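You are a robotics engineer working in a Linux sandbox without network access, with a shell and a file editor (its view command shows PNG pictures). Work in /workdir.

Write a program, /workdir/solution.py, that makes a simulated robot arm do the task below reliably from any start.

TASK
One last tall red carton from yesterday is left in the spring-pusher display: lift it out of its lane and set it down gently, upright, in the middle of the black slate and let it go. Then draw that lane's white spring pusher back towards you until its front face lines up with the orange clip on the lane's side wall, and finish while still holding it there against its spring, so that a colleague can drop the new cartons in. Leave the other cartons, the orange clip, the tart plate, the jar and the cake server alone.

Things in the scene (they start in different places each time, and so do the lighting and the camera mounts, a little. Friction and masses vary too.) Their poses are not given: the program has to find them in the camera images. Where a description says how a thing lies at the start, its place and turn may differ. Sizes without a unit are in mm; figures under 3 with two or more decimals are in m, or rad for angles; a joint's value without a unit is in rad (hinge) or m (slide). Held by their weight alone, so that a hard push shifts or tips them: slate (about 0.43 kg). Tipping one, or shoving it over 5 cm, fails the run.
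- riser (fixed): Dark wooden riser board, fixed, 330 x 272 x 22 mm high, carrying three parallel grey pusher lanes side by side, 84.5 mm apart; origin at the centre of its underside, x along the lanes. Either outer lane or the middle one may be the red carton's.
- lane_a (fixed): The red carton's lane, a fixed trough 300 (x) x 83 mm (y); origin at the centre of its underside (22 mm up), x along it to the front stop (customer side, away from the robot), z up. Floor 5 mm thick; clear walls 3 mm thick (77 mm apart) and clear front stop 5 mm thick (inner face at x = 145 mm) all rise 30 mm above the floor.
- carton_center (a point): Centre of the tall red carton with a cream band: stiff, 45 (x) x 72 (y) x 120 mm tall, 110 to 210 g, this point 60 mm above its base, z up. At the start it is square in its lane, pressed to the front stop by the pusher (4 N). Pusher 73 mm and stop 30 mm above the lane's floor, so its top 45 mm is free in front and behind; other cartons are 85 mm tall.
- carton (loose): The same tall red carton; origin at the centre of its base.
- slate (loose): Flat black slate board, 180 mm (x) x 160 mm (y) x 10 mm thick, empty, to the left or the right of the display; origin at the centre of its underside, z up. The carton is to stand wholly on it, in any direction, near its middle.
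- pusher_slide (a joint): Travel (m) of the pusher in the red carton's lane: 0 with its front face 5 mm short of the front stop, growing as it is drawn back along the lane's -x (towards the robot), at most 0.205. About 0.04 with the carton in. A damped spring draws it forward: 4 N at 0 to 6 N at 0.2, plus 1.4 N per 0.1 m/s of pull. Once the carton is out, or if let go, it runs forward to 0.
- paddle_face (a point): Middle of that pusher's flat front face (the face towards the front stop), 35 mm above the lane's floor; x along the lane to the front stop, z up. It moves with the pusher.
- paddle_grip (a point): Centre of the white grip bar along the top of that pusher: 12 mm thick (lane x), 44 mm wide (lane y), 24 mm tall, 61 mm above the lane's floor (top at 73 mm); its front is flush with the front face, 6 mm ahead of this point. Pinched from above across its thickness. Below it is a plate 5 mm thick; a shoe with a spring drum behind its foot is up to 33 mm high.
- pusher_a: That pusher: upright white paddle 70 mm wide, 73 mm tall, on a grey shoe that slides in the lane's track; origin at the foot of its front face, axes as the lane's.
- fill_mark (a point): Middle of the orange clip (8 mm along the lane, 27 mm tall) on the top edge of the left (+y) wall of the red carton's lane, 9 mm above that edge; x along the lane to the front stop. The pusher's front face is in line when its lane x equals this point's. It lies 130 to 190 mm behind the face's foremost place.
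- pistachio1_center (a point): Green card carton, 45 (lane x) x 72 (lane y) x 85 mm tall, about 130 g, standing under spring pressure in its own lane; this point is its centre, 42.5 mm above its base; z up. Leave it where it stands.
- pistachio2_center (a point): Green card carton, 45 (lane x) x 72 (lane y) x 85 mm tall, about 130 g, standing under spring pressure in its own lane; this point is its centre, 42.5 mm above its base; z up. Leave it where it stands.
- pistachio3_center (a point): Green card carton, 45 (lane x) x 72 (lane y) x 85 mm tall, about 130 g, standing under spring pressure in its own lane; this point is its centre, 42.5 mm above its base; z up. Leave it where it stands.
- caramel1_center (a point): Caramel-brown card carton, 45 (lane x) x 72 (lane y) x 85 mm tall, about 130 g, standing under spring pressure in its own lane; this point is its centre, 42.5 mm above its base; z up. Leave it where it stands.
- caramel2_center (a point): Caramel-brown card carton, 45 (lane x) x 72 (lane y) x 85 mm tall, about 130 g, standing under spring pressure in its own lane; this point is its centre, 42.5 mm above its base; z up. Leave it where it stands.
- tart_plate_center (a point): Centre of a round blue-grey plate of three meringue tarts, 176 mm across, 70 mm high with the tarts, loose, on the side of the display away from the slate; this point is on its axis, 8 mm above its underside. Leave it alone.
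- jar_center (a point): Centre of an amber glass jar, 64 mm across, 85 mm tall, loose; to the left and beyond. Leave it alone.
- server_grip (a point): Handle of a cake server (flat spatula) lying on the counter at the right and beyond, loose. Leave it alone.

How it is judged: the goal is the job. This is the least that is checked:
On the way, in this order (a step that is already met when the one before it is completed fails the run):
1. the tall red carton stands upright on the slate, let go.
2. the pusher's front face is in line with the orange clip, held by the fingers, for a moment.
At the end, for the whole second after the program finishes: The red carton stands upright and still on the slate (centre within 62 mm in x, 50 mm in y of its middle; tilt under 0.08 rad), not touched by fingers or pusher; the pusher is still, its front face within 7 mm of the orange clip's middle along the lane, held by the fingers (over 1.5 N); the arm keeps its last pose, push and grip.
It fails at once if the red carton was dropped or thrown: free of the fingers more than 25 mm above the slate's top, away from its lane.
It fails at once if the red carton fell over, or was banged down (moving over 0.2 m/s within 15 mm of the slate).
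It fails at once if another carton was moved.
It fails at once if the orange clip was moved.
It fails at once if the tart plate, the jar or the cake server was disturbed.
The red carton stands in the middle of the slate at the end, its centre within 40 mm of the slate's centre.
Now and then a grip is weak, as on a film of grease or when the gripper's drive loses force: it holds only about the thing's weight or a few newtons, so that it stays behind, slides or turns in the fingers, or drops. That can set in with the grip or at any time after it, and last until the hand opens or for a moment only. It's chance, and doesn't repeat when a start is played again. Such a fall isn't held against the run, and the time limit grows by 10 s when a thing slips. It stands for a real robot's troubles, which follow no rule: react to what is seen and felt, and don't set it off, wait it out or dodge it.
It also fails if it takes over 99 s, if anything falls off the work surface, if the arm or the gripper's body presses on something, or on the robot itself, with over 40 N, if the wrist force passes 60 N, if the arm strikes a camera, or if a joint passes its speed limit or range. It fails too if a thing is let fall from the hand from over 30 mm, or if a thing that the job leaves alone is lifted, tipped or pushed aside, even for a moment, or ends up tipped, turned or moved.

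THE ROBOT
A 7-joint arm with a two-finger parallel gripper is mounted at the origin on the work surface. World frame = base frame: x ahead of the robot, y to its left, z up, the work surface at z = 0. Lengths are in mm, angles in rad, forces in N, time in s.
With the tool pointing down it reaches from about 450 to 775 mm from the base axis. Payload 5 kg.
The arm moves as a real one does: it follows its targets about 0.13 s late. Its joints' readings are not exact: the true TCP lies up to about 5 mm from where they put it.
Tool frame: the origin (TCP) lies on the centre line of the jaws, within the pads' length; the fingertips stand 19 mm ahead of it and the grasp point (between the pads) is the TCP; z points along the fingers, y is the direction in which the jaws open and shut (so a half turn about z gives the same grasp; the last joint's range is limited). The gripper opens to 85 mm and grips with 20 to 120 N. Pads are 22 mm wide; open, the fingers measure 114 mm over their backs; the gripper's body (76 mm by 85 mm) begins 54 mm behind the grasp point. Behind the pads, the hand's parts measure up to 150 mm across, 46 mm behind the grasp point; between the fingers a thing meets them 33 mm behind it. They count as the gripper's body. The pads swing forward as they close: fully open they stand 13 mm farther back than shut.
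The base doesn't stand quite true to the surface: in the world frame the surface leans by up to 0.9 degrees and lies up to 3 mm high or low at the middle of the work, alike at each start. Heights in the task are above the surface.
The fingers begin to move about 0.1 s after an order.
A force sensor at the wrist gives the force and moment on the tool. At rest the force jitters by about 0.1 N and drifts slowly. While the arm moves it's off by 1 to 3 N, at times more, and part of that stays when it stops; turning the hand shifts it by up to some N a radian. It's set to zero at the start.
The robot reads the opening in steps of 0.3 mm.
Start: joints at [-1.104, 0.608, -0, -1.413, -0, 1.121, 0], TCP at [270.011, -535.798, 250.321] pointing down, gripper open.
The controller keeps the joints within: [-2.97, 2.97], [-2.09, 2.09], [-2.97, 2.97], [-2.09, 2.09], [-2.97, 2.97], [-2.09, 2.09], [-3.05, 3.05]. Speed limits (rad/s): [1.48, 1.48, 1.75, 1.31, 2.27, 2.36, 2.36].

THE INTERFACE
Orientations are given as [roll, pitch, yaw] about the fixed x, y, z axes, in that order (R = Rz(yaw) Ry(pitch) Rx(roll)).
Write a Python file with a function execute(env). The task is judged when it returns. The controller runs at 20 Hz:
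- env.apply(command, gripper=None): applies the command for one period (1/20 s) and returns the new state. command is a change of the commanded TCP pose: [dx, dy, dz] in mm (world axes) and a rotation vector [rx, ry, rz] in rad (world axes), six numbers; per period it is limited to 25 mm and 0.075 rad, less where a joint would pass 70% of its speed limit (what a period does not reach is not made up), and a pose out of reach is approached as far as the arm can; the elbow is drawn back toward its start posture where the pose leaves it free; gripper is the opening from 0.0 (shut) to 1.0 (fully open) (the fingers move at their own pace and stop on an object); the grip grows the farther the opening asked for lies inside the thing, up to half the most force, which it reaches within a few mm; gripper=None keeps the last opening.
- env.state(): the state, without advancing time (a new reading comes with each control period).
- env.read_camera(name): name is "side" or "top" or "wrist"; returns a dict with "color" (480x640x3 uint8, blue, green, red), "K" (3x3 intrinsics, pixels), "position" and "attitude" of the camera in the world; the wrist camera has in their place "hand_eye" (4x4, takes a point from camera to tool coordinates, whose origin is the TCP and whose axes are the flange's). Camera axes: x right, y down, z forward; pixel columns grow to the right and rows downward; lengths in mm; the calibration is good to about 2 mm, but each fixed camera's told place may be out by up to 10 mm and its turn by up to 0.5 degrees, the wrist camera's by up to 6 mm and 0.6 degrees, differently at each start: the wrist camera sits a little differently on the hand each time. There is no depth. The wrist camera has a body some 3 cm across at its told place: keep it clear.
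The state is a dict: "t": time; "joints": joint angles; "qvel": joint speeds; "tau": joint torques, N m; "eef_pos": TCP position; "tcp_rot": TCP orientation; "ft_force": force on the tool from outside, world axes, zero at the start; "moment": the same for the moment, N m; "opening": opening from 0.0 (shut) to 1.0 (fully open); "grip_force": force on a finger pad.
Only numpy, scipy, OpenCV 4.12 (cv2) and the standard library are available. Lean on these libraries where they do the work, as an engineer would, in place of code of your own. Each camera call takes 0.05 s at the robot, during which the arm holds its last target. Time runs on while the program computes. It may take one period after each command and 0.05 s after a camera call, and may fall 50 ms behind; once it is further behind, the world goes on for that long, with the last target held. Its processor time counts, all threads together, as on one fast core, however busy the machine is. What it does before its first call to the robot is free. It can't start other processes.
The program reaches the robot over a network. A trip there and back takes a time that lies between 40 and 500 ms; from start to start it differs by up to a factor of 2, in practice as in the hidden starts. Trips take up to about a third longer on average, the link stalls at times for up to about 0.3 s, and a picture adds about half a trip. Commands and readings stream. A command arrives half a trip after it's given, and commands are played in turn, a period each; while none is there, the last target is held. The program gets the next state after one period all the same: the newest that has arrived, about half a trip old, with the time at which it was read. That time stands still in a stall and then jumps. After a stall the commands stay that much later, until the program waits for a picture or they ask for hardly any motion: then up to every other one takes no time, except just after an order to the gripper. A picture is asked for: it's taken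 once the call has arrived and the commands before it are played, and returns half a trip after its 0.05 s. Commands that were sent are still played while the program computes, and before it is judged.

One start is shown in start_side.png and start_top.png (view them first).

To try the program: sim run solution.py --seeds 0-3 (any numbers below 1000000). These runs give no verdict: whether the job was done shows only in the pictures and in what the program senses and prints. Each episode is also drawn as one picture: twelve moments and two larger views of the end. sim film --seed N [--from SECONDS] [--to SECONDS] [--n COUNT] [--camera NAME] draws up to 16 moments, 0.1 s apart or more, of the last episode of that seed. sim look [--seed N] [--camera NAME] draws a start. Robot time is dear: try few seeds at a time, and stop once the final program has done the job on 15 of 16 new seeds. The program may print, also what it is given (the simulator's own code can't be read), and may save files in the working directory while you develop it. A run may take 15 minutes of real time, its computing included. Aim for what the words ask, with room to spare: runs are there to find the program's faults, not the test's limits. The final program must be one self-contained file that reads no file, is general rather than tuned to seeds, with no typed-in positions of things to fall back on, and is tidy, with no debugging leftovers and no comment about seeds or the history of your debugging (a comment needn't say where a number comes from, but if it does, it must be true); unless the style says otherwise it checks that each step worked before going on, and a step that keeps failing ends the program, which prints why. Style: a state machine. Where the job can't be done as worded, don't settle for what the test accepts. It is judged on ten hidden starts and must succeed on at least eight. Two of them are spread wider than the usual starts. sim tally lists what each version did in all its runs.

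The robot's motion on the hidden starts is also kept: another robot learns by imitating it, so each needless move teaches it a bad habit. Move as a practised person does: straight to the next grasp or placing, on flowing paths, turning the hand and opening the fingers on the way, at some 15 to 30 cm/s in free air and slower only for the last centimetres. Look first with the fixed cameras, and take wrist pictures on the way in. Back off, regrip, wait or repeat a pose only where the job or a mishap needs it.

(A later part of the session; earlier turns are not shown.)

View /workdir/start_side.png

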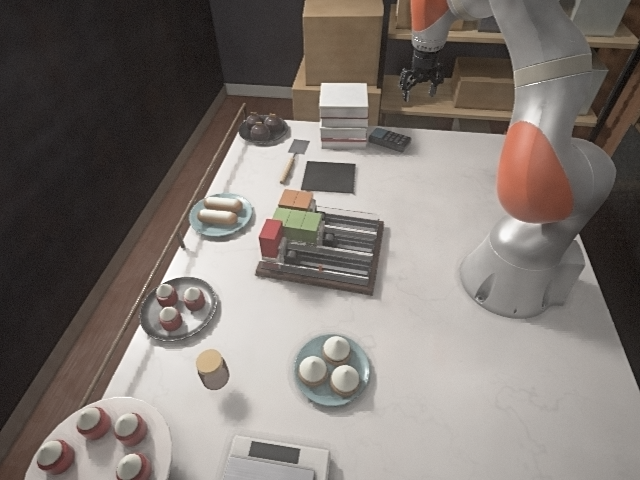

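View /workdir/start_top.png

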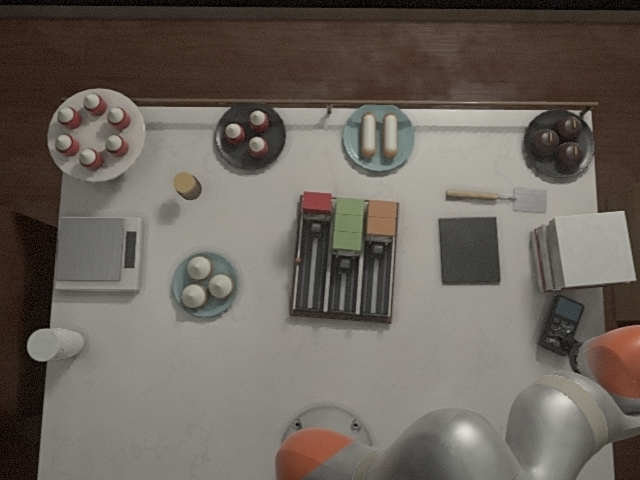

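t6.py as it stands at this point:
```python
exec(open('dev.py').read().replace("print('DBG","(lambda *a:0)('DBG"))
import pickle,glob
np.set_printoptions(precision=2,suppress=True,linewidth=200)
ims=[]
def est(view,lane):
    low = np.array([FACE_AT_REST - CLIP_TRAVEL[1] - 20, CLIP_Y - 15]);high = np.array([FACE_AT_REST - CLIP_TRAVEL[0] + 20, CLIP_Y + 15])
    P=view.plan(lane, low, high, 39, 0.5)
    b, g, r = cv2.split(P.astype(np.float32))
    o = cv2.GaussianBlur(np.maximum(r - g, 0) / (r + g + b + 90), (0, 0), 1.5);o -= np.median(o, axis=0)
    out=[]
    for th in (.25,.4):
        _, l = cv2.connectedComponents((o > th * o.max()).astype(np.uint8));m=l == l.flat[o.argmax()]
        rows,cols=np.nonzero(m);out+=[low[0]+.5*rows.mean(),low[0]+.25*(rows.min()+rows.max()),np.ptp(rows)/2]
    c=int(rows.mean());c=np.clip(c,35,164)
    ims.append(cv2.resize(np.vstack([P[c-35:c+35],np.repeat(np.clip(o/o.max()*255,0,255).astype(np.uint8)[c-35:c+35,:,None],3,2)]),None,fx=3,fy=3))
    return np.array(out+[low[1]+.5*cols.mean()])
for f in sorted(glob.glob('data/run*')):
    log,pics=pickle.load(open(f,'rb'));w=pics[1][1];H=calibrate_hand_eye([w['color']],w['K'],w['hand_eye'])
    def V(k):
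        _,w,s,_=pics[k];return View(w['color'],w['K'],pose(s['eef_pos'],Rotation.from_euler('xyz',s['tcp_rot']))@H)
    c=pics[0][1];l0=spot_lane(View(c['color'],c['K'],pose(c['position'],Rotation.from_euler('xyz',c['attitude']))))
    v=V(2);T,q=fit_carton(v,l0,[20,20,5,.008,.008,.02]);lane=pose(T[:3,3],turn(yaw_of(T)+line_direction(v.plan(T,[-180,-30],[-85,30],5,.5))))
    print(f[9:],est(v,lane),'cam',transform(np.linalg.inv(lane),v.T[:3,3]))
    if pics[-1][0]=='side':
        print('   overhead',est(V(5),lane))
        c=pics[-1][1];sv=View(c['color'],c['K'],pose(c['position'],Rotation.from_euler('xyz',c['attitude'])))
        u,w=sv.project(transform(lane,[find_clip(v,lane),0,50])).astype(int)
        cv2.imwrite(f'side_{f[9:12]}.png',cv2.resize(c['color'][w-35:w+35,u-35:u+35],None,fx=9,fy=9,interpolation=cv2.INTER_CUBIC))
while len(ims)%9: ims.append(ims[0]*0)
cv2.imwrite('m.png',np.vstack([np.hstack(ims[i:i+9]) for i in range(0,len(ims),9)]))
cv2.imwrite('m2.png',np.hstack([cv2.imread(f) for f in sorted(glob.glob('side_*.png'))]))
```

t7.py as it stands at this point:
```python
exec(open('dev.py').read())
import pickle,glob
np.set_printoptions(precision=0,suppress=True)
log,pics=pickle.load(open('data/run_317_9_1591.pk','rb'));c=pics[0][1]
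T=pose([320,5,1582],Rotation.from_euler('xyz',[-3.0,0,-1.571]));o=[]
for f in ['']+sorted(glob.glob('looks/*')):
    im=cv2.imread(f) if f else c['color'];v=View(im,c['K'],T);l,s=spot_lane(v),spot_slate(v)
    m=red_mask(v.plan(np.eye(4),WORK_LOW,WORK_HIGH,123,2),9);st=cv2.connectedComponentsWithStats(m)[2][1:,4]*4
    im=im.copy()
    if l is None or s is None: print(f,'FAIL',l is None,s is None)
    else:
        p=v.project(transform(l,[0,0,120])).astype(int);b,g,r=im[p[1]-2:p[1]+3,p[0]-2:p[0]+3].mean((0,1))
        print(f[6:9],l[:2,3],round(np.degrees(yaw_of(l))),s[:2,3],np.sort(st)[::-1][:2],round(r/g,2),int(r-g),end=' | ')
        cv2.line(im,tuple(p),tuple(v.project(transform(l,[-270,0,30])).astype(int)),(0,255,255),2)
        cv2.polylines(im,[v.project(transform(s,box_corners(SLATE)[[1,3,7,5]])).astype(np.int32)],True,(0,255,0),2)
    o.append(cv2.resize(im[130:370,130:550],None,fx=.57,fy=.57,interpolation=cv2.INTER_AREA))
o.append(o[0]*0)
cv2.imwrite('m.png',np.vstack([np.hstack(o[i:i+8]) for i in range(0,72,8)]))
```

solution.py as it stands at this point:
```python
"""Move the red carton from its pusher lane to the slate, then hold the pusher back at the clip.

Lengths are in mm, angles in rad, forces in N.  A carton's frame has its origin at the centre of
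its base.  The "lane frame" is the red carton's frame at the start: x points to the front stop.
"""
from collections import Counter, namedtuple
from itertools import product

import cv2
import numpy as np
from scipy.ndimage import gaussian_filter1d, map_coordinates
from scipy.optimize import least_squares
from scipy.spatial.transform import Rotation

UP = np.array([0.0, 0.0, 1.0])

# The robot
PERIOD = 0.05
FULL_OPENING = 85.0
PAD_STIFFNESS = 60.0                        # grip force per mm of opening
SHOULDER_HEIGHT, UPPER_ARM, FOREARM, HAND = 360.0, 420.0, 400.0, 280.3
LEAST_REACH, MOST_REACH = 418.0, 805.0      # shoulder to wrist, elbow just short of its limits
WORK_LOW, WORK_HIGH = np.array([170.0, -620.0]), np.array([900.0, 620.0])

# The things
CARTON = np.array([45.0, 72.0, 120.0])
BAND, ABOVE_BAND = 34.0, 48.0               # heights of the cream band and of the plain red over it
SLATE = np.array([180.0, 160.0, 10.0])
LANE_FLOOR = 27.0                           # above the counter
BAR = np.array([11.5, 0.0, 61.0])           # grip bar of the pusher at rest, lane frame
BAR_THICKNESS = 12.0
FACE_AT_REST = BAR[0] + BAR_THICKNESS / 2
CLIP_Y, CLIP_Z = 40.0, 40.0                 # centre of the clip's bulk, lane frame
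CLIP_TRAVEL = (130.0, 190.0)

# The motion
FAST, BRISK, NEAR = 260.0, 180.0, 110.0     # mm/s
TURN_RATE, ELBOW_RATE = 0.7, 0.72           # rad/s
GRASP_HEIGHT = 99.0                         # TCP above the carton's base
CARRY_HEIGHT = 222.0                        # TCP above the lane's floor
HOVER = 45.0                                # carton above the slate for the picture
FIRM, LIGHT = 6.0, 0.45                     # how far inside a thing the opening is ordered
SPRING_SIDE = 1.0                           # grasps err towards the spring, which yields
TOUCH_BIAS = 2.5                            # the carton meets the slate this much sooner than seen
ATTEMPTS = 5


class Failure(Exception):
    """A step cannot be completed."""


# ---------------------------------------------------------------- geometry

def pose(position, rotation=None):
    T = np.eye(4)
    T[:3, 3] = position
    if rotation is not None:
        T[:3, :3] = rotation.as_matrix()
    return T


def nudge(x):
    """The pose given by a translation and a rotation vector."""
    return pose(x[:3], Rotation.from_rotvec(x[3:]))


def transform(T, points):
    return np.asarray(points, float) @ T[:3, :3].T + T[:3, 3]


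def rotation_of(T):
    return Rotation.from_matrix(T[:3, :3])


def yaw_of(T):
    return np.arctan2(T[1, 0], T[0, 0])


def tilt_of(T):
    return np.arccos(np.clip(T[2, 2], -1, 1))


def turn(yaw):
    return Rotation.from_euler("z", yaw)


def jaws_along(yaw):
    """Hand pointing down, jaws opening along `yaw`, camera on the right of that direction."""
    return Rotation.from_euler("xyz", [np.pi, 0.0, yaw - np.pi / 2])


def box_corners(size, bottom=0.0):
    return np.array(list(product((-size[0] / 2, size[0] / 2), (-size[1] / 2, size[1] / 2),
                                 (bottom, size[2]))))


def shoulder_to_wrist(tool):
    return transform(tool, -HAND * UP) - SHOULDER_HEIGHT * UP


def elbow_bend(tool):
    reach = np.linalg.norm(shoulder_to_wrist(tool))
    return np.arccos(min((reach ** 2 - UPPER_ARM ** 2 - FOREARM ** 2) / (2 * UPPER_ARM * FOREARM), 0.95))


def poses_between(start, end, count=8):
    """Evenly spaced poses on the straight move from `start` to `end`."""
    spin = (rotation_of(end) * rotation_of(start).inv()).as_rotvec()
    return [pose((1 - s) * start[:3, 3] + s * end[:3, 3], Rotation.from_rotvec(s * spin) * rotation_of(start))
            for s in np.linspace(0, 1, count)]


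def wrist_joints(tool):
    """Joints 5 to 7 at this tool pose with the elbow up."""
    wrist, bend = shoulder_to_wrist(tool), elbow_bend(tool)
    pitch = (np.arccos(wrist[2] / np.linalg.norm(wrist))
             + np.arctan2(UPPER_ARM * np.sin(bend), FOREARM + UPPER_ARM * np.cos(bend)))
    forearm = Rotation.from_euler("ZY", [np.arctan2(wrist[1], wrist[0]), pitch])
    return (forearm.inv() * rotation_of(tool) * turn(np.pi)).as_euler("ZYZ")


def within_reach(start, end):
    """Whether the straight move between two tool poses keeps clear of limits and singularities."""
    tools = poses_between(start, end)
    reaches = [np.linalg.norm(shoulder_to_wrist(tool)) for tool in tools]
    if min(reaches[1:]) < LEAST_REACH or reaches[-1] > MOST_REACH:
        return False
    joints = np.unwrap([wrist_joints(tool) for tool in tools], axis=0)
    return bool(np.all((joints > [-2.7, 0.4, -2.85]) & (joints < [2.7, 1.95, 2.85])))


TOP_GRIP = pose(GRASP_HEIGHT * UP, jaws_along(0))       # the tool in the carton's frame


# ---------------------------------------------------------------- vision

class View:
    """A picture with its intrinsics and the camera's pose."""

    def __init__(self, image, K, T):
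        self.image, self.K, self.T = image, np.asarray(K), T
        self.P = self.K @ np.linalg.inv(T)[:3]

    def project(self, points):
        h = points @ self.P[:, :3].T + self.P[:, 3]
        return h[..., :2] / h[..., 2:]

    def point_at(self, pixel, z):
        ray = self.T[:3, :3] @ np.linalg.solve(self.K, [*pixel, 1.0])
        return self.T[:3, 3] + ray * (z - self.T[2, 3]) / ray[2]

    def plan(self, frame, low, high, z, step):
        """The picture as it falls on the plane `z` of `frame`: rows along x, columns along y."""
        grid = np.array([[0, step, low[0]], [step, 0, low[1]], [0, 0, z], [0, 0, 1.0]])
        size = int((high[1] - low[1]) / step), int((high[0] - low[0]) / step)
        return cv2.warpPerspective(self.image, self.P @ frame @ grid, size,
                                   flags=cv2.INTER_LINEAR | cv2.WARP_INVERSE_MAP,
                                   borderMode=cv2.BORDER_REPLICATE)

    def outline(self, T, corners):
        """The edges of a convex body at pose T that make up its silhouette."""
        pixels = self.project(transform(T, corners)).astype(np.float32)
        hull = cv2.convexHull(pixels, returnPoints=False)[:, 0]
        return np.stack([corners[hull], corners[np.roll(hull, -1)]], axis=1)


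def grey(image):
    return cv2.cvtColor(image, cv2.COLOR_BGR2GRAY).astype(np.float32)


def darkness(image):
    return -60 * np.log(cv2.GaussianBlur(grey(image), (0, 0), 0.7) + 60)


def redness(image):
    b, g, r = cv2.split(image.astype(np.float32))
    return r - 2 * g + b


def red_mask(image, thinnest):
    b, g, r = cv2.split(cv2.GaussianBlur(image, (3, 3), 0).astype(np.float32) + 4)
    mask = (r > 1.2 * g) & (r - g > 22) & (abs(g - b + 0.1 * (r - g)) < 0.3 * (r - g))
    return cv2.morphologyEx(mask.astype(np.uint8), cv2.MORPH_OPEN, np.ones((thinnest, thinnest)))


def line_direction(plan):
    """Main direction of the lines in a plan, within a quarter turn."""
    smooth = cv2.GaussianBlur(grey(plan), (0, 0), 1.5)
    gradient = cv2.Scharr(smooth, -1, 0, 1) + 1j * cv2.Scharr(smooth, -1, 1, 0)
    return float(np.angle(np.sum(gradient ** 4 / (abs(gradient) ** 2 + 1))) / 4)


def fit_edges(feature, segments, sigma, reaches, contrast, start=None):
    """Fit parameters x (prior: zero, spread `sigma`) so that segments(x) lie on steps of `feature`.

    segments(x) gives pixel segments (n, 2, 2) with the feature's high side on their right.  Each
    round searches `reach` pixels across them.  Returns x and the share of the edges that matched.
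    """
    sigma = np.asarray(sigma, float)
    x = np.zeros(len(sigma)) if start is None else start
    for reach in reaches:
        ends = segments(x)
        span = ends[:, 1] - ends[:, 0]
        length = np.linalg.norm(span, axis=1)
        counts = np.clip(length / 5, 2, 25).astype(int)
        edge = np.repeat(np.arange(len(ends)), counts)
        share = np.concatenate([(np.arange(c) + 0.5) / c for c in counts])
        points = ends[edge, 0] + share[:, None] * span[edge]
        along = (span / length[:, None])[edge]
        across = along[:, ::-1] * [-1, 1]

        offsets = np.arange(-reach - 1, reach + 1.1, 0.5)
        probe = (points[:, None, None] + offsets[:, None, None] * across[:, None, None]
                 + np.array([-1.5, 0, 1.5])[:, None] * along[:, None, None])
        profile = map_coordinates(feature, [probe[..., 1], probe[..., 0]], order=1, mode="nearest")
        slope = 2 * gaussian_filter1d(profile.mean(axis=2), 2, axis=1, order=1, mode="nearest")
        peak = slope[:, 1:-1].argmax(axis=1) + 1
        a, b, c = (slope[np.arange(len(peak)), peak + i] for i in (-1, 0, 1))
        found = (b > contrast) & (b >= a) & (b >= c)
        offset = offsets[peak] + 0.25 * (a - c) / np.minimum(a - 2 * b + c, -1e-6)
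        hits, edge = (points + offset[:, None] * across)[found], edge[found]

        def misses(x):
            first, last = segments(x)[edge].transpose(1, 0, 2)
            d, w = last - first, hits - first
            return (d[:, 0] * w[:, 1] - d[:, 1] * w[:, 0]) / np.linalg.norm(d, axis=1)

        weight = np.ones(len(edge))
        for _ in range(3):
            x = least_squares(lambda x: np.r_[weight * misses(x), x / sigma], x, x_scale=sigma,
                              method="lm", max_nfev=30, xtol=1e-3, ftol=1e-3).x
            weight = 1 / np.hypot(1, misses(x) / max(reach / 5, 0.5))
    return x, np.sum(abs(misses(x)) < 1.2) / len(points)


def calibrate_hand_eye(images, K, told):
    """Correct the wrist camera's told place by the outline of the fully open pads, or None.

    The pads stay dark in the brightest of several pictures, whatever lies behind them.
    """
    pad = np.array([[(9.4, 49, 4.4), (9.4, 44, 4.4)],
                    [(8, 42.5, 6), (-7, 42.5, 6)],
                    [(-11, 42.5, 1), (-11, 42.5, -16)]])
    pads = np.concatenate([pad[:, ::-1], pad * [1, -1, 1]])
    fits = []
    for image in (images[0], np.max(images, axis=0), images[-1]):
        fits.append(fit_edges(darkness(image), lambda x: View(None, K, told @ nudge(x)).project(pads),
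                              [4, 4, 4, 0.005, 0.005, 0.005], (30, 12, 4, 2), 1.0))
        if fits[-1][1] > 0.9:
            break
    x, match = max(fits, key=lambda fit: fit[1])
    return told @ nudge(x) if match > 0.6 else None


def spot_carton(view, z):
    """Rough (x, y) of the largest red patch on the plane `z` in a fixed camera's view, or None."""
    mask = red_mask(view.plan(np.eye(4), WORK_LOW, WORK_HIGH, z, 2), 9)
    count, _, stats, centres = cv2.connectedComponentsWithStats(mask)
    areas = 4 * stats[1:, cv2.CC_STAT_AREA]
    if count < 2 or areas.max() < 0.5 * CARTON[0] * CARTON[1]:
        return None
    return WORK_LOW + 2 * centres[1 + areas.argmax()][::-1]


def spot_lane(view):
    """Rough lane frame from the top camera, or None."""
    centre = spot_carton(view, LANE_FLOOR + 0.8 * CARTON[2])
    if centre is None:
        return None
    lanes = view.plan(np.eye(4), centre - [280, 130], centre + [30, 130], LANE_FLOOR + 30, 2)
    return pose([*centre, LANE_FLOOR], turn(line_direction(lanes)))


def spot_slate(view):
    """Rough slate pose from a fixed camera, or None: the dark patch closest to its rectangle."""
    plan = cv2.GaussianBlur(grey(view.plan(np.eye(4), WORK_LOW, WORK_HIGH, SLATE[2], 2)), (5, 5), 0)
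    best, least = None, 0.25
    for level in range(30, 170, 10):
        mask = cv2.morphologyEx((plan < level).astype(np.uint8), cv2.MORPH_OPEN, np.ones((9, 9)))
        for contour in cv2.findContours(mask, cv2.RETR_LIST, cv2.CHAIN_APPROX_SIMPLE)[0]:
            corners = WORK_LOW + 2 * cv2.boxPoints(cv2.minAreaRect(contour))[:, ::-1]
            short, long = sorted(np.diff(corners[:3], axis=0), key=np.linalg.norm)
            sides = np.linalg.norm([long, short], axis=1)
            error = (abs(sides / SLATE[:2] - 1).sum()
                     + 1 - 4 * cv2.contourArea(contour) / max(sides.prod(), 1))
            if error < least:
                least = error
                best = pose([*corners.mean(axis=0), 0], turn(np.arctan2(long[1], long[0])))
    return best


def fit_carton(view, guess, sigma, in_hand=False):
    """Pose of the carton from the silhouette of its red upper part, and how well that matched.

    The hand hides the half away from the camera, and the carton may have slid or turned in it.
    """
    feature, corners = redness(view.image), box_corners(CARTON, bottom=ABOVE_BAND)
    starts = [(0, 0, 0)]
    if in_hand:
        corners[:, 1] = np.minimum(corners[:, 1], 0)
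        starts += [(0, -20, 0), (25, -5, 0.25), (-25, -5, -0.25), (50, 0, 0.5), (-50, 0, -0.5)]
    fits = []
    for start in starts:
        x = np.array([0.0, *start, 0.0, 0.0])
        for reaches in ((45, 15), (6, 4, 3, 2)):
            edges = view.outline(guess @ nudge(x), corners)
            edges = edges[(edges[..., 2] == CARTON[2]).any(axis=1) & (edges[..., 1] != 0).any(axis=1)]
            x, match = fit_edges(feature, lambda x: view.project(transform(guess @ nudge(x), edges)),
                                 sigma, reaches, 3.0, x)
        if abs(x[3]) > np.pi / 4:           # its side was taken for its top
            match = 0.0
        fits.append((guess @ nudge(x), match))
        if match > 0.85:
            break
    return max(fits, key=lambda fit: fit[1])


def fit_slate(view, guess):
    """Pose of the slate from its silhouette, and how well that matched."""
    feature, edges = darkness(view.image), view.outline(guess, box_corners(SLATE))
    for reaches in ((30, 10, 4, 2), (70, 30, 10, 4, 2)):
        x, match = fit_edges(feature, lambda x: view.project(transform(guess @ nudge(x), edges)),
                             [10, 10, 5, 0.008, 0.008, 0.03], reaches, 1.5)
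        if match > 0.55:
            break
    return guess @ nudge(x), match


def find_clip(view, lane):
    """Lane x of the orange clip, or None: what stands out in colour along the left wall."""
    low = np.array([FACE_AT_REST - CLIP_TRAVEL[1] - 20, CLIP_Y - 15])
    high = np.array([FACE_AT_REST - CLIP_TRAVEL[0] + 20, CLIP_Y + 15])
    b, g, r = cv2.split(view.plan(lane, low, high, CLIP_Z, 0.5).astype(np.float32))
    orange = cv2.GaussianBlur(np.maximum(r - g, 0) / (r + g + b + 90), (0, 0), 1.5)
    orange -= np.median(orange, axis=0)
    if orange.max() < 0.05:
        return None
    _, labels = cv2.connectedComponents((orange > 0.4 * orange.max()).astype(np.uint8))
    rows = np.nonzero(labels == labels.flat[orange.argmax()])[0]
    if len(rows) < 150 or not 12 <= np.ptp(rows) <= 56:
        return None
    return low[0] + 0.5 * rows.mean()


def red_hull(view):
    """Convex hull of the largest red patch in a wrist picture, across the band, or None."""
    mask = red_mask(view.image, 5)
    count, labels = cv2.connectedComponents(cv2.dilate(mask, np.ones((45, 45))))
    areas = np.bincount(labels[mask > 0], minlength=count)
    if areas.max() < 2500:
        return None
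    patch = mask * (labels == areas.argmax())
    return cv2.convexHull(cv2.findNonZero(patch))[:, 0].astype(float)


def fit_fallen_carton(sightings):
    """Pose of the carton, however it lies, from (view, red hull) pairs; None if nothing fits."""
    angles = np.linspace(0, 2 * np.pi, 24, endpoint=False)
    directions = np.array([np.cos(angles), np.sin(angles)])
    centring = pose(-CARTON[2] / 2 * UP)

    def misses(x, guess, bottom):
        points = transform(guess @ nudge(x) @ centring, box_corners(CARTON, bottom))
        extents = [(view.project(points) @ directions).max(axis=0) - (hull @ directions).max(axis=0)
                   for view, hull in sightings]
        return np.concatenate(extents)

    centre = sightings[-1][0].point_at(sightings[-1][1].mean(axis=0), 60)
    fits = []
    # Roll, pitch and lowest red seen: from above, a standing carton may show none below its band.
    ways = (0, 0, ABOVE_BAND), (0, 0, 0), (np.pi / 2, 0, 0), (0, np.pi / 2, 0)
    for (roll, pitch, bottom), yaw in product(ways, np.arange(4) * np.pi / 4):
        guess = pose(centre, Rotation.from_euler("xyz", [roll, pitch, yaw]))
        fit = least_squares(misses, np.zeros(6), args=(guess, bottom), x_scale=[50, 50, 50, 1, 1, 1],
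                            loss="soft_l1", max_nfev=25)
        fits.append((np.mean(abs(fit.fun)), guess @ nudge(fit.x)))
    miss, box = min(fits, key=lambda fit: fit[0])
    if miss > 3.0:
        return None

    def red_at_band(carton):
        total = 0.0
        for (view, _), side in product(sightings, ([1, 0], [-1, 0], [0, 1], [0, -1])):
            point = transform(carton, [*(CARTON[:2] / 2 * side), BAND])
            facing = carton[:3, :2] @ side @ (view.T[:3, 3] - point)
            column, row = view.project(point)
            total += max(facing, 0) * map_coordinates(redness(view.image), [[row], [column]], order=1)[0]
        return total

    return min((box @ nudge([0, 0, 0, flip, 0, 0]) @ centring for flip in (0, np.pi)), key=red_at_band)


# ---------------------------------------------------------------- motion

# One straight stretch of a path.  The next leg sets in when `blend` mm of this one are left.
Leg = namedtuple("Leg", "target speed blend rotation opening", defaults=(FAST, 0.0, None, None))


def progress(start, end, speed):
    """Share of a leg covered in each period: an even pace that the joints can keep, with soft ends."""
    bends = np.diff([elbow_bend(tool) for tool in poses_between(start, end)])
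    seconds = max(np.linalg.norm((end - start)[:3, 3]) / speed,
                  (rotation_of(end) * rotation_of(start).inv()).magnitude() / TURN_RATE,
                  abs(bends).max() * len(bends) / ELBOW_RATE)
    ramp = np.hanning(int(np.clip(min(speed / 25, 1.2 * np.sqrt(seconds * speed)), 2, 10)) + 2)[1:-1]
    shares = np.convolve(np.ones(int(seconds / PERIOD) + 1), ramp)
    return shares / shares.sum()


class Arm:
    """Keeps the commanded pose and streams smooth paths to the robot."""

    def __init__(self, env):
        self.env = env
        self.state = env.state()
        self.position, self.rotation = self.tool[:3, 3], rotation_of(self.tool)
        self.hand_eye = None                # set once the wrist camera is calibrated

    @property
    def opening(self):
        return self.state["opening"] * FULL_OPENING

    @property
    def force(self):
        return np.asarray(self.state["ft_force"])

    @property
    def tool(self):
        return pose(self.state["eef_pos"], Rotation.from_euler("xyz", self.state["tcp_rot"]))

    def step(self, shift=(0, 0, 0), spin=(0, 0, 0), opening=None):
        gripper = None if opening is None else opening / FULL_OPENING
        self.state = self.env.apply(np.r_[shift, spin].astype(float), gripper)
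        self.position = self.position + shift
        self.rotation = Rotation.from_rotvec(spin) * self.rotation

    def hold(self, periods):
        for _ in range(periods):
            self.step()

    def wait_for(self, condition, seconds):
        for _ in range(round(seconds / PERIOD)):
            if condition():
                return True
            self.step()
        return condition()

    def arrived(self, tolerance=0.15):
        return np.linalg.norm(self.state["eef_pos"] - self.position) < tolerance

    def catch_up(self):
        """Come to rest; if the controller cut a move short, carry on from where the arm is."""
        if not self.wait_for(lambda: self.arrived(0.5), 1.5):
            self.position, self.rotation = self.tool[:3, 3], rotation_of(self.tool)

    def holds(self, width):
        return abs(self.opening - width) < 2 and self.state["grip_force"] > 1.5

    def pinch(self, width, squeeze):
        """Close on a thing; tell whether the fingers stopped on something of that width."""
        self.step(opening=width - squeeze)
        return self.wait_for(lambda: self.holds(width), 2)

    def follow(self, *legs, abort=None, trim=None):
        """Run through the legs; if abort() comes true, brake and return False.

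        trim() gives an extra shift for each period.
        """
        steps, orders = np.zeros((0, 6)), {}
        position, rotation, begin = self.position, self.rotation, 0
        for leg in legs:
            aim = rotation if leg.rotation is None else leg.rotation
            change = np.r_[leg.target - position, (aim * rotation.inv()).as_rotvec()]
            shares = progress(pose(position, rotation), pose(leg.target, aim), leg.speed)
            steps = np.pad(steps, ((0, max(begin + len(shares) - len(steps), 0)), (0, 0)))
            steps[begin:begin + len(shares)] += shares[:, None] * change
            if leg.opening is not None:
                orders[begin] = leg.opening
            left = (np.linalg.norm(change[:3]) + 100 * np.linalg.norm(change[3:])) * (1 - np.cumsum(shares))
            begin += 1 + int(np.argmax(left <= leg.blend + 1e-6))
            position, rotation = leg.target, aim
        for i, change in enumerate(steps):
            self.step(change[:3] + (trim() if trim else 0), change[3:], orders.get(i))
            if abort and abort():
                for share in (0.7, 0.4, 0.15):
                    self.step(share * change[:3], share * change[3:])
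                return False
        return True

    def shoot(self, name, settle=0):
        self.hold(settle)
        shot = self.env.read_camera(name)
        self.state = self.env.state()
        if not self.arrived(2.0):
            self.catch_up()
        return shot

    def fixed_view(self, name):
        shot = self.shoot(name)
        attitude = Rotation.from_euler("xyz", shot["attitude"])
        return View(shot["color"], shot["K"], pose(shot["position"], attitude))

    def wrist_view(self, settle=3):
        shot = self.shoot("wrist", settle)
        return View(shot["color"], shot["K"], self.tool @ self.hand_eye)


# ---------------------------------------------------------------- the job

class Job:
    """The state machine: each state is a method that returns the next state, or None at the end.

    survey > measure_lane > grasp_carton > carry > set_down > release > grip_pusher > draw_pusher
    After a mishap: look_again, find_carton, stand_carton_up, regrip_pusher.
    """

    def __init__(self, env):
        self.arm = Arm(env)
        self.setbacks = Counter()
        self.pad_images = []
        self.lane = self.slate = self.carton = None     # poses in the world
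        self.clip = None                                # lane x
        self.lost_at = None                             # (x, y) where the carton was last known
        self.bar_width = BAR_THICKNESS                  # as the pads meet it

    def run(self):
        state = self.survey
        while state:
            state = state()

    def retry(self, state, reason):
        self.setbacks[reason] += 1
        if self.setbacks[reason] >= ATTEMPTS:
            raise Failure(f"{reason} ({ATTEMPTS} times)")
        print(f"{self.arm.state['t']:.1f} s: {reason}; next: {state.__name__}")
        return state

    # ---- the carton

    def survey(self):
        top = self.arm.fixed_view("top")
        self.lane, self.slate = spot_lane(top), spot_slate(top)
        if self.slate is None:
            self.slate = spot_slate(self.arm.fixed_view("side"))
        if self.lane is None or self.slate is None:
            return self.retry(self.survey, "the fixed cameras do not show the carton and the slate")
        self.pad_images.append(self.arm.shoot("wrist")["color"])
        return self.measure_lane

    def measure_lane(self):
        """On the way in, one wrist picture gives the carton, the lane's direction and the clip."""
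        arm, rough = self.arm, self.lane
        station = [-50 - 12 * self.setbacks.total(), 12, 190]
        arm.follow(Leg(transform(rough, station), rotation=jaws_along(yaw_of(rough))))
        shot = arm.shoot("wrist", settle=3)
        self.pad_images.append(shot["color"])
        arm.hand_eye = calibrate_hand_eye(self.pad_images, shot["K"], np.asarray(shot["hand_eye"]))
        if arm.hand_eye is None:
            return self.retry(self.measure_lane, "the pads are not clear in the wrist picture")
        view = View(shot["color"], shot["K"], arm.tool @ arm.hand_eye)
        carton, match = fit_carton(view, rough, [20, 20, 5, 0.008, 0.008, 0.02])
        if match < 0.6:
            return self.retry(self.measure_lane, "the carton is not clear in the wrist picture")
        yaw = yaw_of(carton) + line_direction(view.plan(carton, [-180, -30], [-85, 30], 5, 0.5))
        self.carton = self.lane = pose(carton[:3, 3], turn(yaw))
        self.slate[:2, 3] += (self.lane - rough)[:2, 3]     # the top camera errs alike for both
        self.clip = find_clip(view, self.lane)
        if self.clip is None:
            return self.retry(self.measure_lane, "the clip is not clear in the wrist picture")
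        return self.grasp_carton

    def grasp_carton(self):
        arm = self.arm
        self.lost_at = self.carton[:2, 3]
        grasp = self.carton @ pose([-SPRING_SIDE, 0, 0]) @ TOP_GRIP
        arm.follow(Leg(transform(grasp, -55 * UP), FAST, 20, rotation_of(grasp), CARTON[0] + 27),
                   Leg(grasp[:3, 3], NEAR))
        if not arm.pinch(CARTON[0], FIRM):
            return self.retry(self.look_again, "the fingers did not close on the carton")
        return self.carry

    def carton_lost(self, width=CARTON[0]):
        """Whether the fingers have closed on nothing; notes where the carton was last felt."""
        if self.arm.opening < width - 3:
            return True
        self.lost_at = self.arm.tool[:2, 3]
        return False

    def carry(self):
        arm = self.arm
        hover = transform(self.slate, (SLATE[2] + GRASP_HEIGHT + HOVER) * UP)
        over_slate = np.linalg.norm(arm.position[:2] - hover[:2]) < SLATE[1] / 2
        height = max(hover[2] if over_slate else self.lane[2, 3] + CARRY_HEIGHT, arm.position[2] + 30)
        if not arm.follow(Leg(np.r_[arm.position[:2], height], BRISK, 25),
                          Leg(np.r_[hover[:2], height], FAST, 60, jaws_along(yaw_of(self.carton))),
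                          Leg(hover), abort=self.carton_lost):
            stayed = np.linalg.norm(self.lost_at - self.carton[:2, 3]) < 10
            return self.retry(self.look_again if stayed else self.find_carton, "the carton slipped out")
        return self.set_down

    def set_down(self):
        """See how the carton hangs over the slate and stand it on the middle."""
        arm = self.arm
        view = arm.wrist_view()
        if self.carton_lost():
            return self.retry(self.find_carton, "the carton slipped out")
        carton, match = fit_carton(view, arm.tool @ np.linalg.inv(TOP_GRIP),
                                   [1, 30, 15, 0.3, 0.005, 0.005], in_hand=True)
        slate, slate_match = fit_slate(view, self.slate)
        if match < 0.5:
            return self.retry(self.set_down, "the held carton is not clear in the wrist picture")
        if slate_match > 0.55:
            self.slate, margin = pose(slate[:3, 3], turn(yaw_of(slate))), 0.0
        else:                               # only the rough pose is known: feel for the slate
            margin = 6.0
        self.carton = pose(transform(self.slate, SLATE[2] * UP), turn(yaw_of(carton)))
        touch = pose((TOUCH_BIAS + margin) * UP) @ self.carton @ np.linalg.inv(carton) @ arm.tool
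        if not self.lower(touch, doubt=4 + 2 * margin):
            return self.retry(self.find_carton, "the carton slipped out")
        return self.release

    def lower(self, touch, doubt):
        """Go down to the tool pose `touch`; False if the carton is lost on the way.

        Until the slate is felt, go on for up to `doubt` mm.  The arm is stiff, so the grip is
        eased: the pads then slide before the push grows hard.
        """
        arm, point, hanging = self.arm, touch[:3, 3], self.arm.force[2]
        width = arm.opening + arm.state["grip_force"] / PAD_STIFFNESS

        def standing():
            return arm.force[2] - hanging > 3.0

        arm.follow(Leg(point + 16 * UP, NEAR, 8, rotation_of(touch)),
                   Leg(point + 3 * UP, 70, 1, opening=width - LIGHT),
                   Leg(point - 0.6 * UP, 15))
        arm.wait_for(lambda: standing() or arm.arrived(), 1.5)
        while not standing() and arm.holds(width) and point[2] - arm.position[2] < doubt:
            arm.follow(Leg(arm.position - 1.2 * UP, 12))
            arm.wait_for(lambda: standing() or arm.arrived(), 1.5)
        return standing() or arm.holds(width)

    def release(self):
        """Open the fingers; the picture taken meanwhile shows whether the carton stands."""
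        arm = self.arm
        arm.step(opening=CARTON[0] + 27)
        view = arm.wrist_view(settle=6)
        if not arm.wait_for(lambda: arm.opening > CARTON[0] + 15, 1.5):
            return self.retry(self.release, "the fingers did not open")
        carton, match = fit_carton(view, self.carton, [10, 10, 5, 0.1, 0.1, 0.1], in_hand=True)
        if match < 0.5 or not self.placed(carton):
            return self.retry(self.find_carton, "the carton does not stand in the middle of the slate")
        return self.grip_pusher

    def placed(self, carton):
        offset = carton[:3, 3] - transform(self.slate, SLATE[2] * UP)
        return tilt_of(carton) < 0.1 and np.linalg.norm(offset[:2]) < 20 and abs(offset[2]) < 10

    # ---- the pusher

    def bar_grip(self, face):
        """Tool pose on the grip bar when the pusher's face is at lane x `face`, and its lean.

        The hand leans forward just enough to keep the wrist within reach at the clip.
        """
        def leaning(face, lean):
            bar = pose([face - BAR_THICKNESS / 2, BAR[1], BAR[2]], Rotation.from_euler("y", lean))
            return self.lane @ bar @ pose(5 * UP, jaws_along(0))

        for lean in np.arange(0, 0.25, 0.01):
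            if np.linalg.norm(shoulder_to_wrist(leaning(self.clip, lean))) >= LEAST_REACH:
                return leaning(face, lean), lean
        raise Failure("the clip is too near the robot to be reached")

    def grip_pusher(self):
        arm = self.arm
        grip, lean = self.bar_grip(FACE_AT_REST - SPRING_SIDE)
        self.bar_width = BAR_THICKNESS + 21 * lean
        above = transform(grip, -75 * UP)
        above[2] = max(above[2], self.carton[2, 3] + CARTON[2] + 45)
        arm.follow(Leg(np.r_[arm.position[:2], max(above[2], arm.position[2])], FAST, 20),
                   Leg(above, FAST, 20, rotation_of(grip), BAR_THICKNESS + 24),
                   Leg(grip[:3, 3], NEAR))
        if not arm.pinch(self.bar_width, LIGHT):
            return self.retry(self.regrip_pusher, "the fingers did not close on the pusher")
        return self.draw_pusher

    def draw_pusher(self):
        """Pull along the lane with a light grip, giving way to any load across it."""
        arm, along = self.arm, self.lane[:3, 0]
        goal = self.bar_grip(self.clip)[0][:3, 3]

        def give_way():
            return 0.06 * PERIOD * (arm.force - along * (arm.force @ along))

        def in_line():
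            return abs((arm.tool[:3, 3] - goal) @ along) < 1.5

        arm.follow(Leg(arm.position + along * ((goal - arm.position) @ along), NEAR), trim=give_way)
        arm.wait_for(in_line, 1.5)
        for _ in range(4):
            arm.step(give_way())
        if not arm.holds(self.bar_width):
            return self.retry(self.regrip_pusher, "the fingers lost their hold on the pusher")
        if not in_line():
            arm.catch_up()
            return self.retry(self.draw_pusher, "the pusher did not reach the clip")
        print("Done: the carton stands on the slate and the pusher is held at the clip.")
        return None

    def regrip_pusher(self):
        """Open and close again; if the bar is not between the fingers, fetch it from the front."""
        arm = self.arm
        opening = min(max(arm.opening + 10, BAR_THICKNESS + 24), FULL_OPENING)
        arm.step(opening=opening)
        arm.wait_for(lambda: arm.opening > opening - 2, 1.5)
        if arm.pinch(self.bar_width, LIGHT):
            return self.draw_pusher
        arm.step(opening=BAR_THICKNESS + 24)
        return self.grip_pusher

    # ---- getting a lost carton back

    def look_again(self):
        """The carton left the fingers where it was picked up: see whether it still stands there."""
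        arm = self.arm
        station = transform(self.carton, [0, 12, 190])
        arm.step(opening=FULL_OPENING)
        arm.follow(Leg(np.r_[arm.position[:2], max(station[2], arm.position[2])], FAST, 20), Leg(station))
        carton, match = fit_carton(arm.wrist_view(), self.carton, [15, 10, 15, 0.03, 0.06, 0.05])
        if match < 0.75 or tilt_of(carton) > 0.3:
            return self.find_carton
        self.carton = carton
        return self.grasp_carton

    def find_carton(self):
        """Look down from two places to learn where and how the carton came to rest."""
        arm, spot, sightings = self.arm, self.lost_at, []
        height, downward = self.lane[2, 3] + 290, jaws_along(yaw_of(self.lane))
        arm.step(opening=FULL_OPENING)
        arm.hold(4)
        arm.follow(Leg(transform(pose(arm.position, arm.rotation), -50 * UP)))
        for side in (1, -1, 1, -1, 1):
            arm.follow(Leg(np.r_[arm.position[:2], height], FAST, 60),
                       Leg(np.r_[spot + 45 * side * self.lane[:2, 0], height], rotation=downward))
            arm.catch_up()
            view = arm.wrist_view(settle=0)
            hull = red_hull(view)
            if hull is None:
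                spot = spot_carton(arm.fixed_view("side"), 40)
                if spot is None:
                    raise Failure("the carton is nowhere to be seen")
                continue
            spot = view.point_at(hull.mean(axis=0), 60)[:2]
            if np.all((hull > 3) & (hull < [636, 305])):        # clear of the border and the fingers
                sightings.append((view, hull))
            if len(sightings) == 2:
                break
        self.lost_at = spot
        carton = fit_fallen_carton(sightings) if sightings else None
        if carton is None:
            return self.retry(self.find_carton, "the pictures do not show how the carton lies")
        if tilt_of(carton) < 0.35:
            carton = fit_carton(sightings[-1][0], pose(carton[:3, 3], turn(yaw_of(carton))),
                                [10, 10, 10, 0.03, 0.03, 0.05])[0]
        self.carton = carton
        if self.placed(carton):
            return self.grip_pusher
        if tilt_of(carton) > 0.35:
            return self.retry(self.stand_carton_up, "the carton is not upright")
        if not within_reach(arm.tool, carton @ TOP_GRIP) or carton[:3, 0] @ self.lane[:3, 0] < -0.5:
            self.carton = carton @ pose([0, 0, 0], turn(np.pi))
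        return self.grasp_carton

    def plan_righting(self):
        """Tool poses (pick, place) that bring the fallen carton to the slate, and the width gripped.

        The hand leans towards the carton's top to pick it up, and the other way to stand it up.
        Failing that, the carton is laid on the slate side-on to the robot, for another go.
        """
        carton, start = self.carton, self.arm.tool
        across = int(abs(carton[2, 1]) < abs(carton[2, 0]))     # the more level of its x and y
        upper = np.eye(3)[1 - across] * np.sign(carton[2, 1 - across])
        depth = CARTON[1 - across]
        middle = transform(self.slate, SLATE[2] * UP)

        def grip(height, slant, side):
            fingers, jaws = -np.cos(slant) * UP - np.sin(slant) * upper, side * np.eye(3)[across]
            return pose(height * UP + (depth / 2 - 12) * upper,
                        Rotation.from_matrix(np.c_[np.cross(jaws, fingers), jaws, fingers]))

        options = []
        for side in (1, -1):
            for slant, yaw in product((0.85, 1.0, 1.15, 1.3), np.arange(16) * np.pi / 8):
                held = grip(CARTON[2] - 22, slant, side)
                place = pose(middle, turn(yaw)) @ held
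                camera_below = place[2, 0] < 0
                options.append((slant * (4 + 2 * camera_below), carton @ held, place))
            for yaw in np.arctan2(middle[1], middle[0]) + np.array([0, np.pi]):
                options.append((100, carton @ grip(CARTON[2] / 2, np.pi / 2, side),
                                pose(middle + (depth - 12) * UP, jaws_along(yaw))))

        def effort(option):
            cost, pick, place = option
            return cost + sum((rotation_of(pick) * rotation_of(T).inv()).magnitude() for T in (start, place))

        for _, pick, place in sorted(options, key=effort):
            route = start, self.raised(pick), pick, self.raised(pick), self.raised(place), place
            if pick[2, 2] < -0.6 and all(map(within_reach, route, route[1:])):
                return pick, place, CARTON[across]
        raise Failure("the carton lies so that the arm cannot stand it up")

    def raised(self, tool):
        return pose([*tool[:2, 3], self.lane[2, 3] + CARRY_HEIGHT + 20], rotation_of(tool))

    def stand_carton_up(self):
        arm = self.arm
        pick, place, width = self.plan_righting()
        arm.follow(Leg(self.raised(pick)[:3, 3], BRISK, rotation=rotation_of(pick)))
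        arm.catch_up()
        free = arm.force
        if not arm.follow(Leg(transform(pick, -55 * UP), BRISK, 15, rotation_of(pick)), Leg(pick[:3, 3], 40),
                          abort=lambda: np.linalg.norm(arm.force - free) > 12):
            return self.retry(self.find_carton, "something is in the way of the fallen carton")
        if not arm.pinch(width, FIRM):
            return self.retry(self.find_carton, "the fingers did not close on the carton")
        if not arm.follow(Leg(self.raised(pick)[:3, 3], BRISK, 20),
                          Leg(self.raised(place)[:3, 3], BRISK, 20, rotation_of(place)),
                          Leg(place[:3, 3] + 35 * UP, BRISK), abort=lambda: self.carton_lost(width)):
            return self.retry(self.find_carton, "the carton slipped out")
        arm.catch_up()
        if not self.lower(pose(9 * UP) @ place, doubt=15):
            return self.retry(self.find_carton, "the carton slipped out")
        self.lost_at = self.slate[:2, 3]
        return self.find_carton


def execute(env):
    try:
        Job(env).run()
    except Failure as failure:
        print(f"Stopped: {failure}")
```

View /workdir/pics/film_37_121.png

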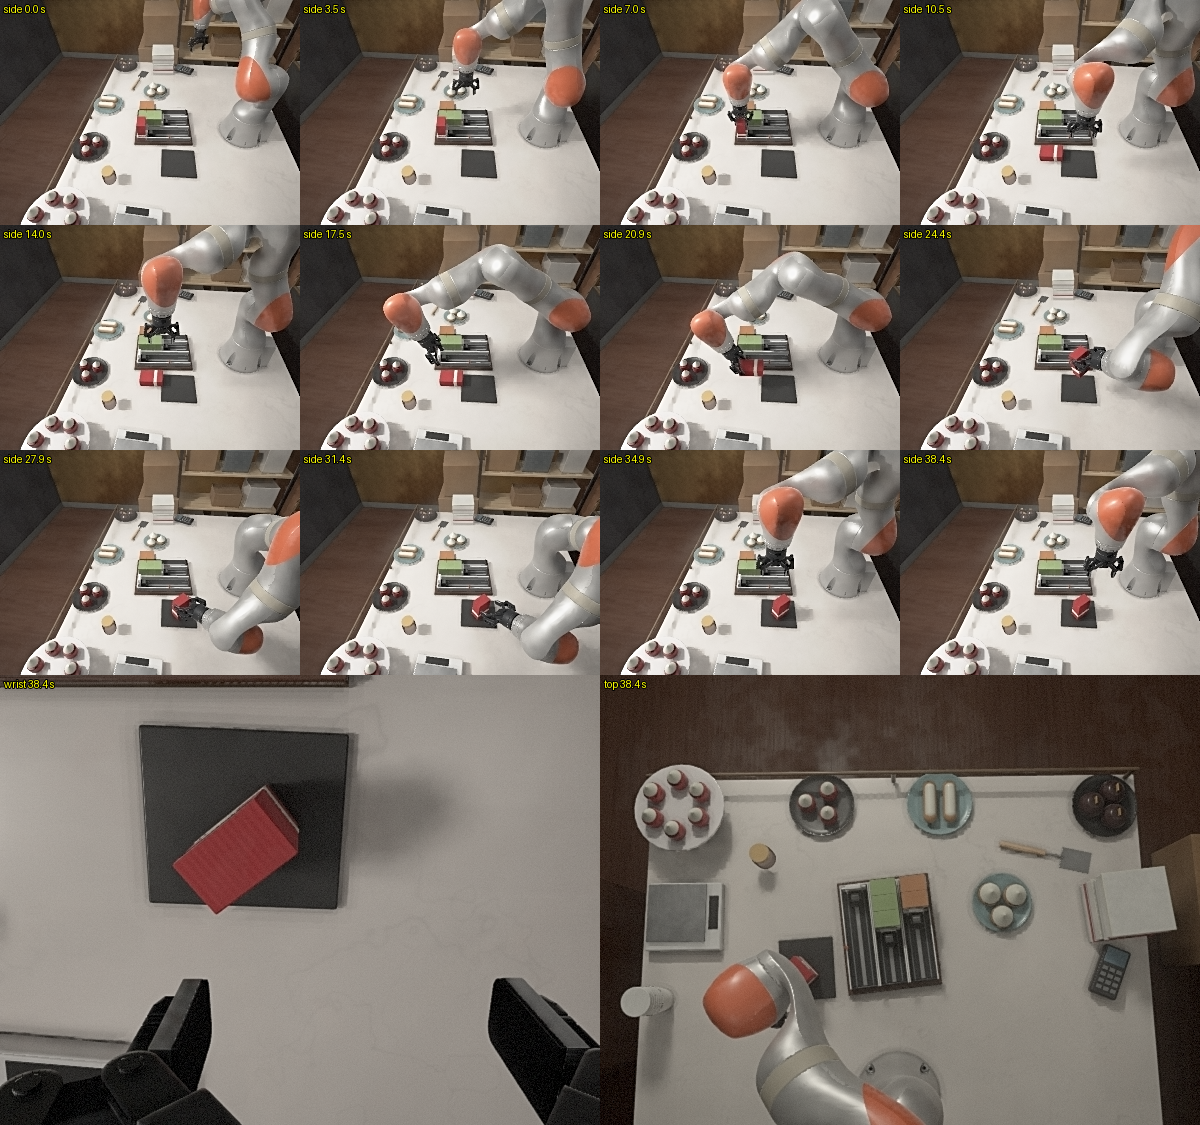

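```bash
cd /workdir; python3 - <<'E'
s=open('dev.py').read()
def rep(a,b):
    global s
    assert s.count(a)==1,a
    s=s.replace(a,b)
rep('''        fits.append((np.mean(abs(fit.fun)), guess @ nudge(fit.x)))
    miss, box = min''','''        fits.append((np.mean(abs(fit.fun)), guess @ nudge(fit.x), bottom))
    miss, box, bottom = min''')
a=s.index("    def red_at_band");b=s.index("    return min((box @")
s=s[:a]+'''    if bottom:
        return box @ centring

    def red_at_band(carton):
        """Sampled near the ends of each visible face, clear of the cream label."""
        total = 0.0
        for (view, _), (x, y) in product(sightings, ((1, 0), (-1, 0), (0, 1), (0, -1))):
            ends = CARTON[:2] / 2 * (np.array([x, y]) + 0.8 * np.array([(y, x), (-y, -x)]))
            points = transform(carton, np.c_[ends, [BAND, BAND]])
            facing = carton[:3, :2] @ [x, y] @ (view.T[:3, 3] - points[0])
            red = map_coordinates(redness(view.image), view.project(points).T[::-1], order=1)
            total += max(facing, 0) * red.sum()
        return total

'''+s[b:]
rep("LANE_FLOOR = 27.0                           # above the counter\n","LANE_FLOOR = 27.0                           # above the counter\nLANE_PITCH, OTHER_CARTONS_HEIGHT = 84.5, 85.0\n")
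rep('''def spot_slate(view):''','''def spot_middle_lane(view, lane):
    """Lane y of the display's middle: the three lanes side by side with the most colourful cartons."""
    places = [(-10, LANE_PITCH * i, OTHER_CARTONS_HEIGHT) for i in range(-2, 3)]
    colours = [cv2.getRectSubPix(view.image, (9, 9), tuple(pixel)).mean(axis=(0, 1))
               for pixel in view.project(transform(lane, places))]
    return LANE_PITCH * (np.convolve(np.ptp(colours, axis=1), np.ones(3), "valid").argmax() - 1)


def spot_slate(view):''')
rep('''TOP_GRIP = pose(''','''def clears_display(tool, display):
    """Whether balls around the hand, camera and wrist stay off the lanes and the other cartons.

    `display` is the lane frame moved to the middle lane.
    """
    balls = np.array([(0, 55, -46, 24), (0, -55, -46, 24), (0, 0, -85, 52), (78, -12, -122, 32),
                      (0, 0, -170, 65), (0, 0, -HAND, 95)])
    centres = transform(np.linalg.inv(display) @ tool, balls[:, :3])
    blocks = (((-280, -130, -LANE_FLOOR), (30, 130, 30)),
              ((-130, -125, 0), (25, 125, OTHER_CARTONS_HEIGHT)))
    return all(np.all(np.linalg.norm(centres - np.clip(centres, low, high), axis=1) > balls[:, 3])
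               for low, high in blocks)


TOP_GRIP = pose(''')
rep('''        self.pad_images.append(self.arm.shoot("wrist")''','''        self.middle_lane = spot_middle_lane(top, self.lane)
        self.pad_images.append(self.arm.shoot("wrist")''')
rep('''        self.clip = None                                # lane x
''','''        self.clip = None                                # lane x
        self.middle_lane = None                         # lane y
''')
rep('''        for _, pick, place in sorted(options, key=effort):
''','''        display = self.lane @ pose([0, self.middle_lane, 0])
        options = [(cost, pick, place) for cost, pick, place in options
                   if pick[2, 2] < -0.6 and clears_display(pick, display) and clears_display(place, display)]
        for _, pick, place in sorted(options, key=effort):
''')
rep("if pick[2, 2] < -0.6 and all(map","if all(map")
open('dev.py','w').write(s)
open('solution.py','w').write(''.join(l for l in s.splitlines(True) if "print('DBG" not in l))
E
cat > t8.py <<'E'
exec(open('solution.py').read())
import pickle,glob
log,pics=pickle.load(open('data/run_317_9_1591.pk','rb'));c=pics[0][1]
T=pose([320,5,1582],Rotation.from_euler('xyz',[-3.0,0,-1.571]))
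print([int(spot_middle_lane(v,spot_lane(v))/84.5) for v in (View(cv2.imread(f),c['K'],T) for f in sorted(glob.glob('looks/*'))[:23])])
E
python3 t8.py
mk(){ (cat dev.py; echo "COND='$1';OPEN=$2;LEN=$3;ESC=$4"; cat inj.py wrap.py) > probe.py; }
mk 'd>0.6' 48 6 0; sim run probe.py --seeds 121,134,17
```

```text
[-1, -1, -1, 1, -1, -1, 1, -1, 1, -1, 0, -1, 1, 1, 1, -1, 1, 1, 1, 0, -1, -1, 1]
seed 121: ran (91.12 s, 1.51 s of it while the program computed)
  peaks (forces smoothed over 0.04 s; joint_speed as a share of its limit): {'wrist_N': 33.49, 'joint_speed': 0.47}
  printed:
    DBG cal [-2.84  3.1   3.54] 1.0 1
    DBG clip 0.19439599 699 32
    DBG lane [578.41 122.86  26.12] [ 9.11 15.32 -0.88] 0.8450704225352113 0.11206334075184439 -155.05650929899858
    8.9 s: the carton slipped out; next: find_carton
    DBG fallen 0.3973325978649389 [508.19 238.55  25.34] [ 1.    0.03 -0.05]
    13.3 s: the carton is not upright; next: stand_carton_up
    DBG righting [-0.05  0.01 -1.  ] [-0. -0. -1.] 72.0
    20.6 s: the carton slipped out; next: find_carton
    DBG fallen 0.4364996126903283 [510.18 239.81  26.34] [ 1.    0.01 -0.08]
    26.9 s: the carton is not upright; next: stand_carton_up
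    DBG righting [-0.08  0.03 -1.  ] [-0. -0. -1.] 72.0
    DBG felt [ 0.    0.05 -9.76] 7.2573094710675345 28.85088175535202
    DBG fallen 0.6342781793716612 [359.43 265.88  30.11] [-0.6   0.8   0.02]
    49.2 s: the carton is not upright; next: stand_carton_up
    DBG righting [-0.01  0.02 -1.  ] [-0. -0. -1.] 72.0
    DBG felt [  0.01  -0.03 -10.25] 3.284863640922522 16.81863784790039
    DBG fallen 0.6663087315720637 [360.05 266.2   29.9 ] [-0.59  0.8   0.03]
    69.5 s: the carton is not upright; next: stand_carton_up
    DBG righting [-0.01  0.03 -1.  ] [-0. -0. -1.] 72.0
    DBG felt [ 0.02 -0.03 -9.37] 5.387101616948519 21.49208039045334
    DBG fallen 0.7342141244954442 [359.9  265.9   29.92] [-0.6   0.8   0.02]
    Stopped: the carton is not upright (5 times)
    /workdir/data/run_315_-3_1579.pk
seed 134: ran (45.09 s, 0.53 s of it while the program computed)
  peaks (forces smoothed over 0.04 s; joint_speed as a share of its limit): {'wrist_N': 30.74, 'joint_speed': 0.48}
  printed:
    DBG cal [ 4.75  3.66 -1.42] 0.926829268292683 1
    DBG clip 0.1541848 858 36
    DBG lane [647.93 -69.91  28.36] [ 3.51 18.9   1.36] 0.8309859154929577 0.1049463090716895 -154.43939393939394
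    9.5 s: the carton slipped out; next: find_carton
    DBG fallen 0.5183417193181094 [ 475.   -206.6    23.23] [-0.06  1.    0.04]
    17.0 s: the carton is not upright; next: stand_carton_up
    DBG righting [ 0.01 -0.37 -0.93] [ 0.35  0.84 -0.41] 72.0
    DBG felt [-0.01 -0.01 -1.21] 6.134567316176308 32.47239589691162
    DBG fallen 0.6648464245167648 [ 300.83 -375.49   72.15] [0. 0. 1.]
    DBG upright [ 301.93 -375.63   12.71] 0.01066422736692954
    DBG end [ 0.51 -0.56 -0.97] [  6.84  -7.2  -18.15] 11.824355971896955 11.517239212989807 496.0135942366266 12.0
    Done: the carton stands on the slate and the pusher is held at the clip.
    /workdir/data/run_328_7_1578.pk
seed 17: ran (45.65 s, 0.47 s of it while the program computed)
  peaks (forces smoothed over 0.04 s; joint_speed as a share of its limit): {'wrist_N': 19.99, 'joint_speed': 0.56}
  printed:
    DBG cal [1.65 2.56 5.23] 1.0 1
    DBG clip 0.1542202 607 28
    DBG lane [671.99  -8.3   28.07] [12.85 -5.22  1.07] 0.9859154929577465 -0.036467622198454674 -124.30395387149917
    8.8 s: the carton slipped out; next: find_carton
    DBG fallen 0.42680372638569636 [602.99 204.08  20.4 ] [ 1.   -0.01  0.04]
    13.1 s: the carton is not upright; next: stand_carton_up
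    DBG righting [-0.37  0.04 -0.93] [ 0.65 -0.65 -0.41] 72.0
    DBG felt [ 0.   -0.03 -5.46] 5.915994853181544 38.042786494406755
    DBG fallen 0.8127241775033612 [420.2  253.    68.21] [-0.01 -0.02  1.  ]
    DBG upright [421.42 252.13   9.79] 0.01123239458276953
    DBG end [ 0.2   0.31 -0.79] [  6.2    2.14 -14.85] 11.824355971896955 11.284655705094337 541.7811910215288 12.0
    Done: the carton stands on the slate and the pusher is held at the clip.
    /workdir/data/run_343_19_1574.pk
seed 17 drawn, picture: /workdir/pics/film_40_17.png
seed 121 drawn, picture: /workdir/pics/film_40_121.png
seed 134 drawn, picture: /workdir/pics/film_40_134.png
3 run
```

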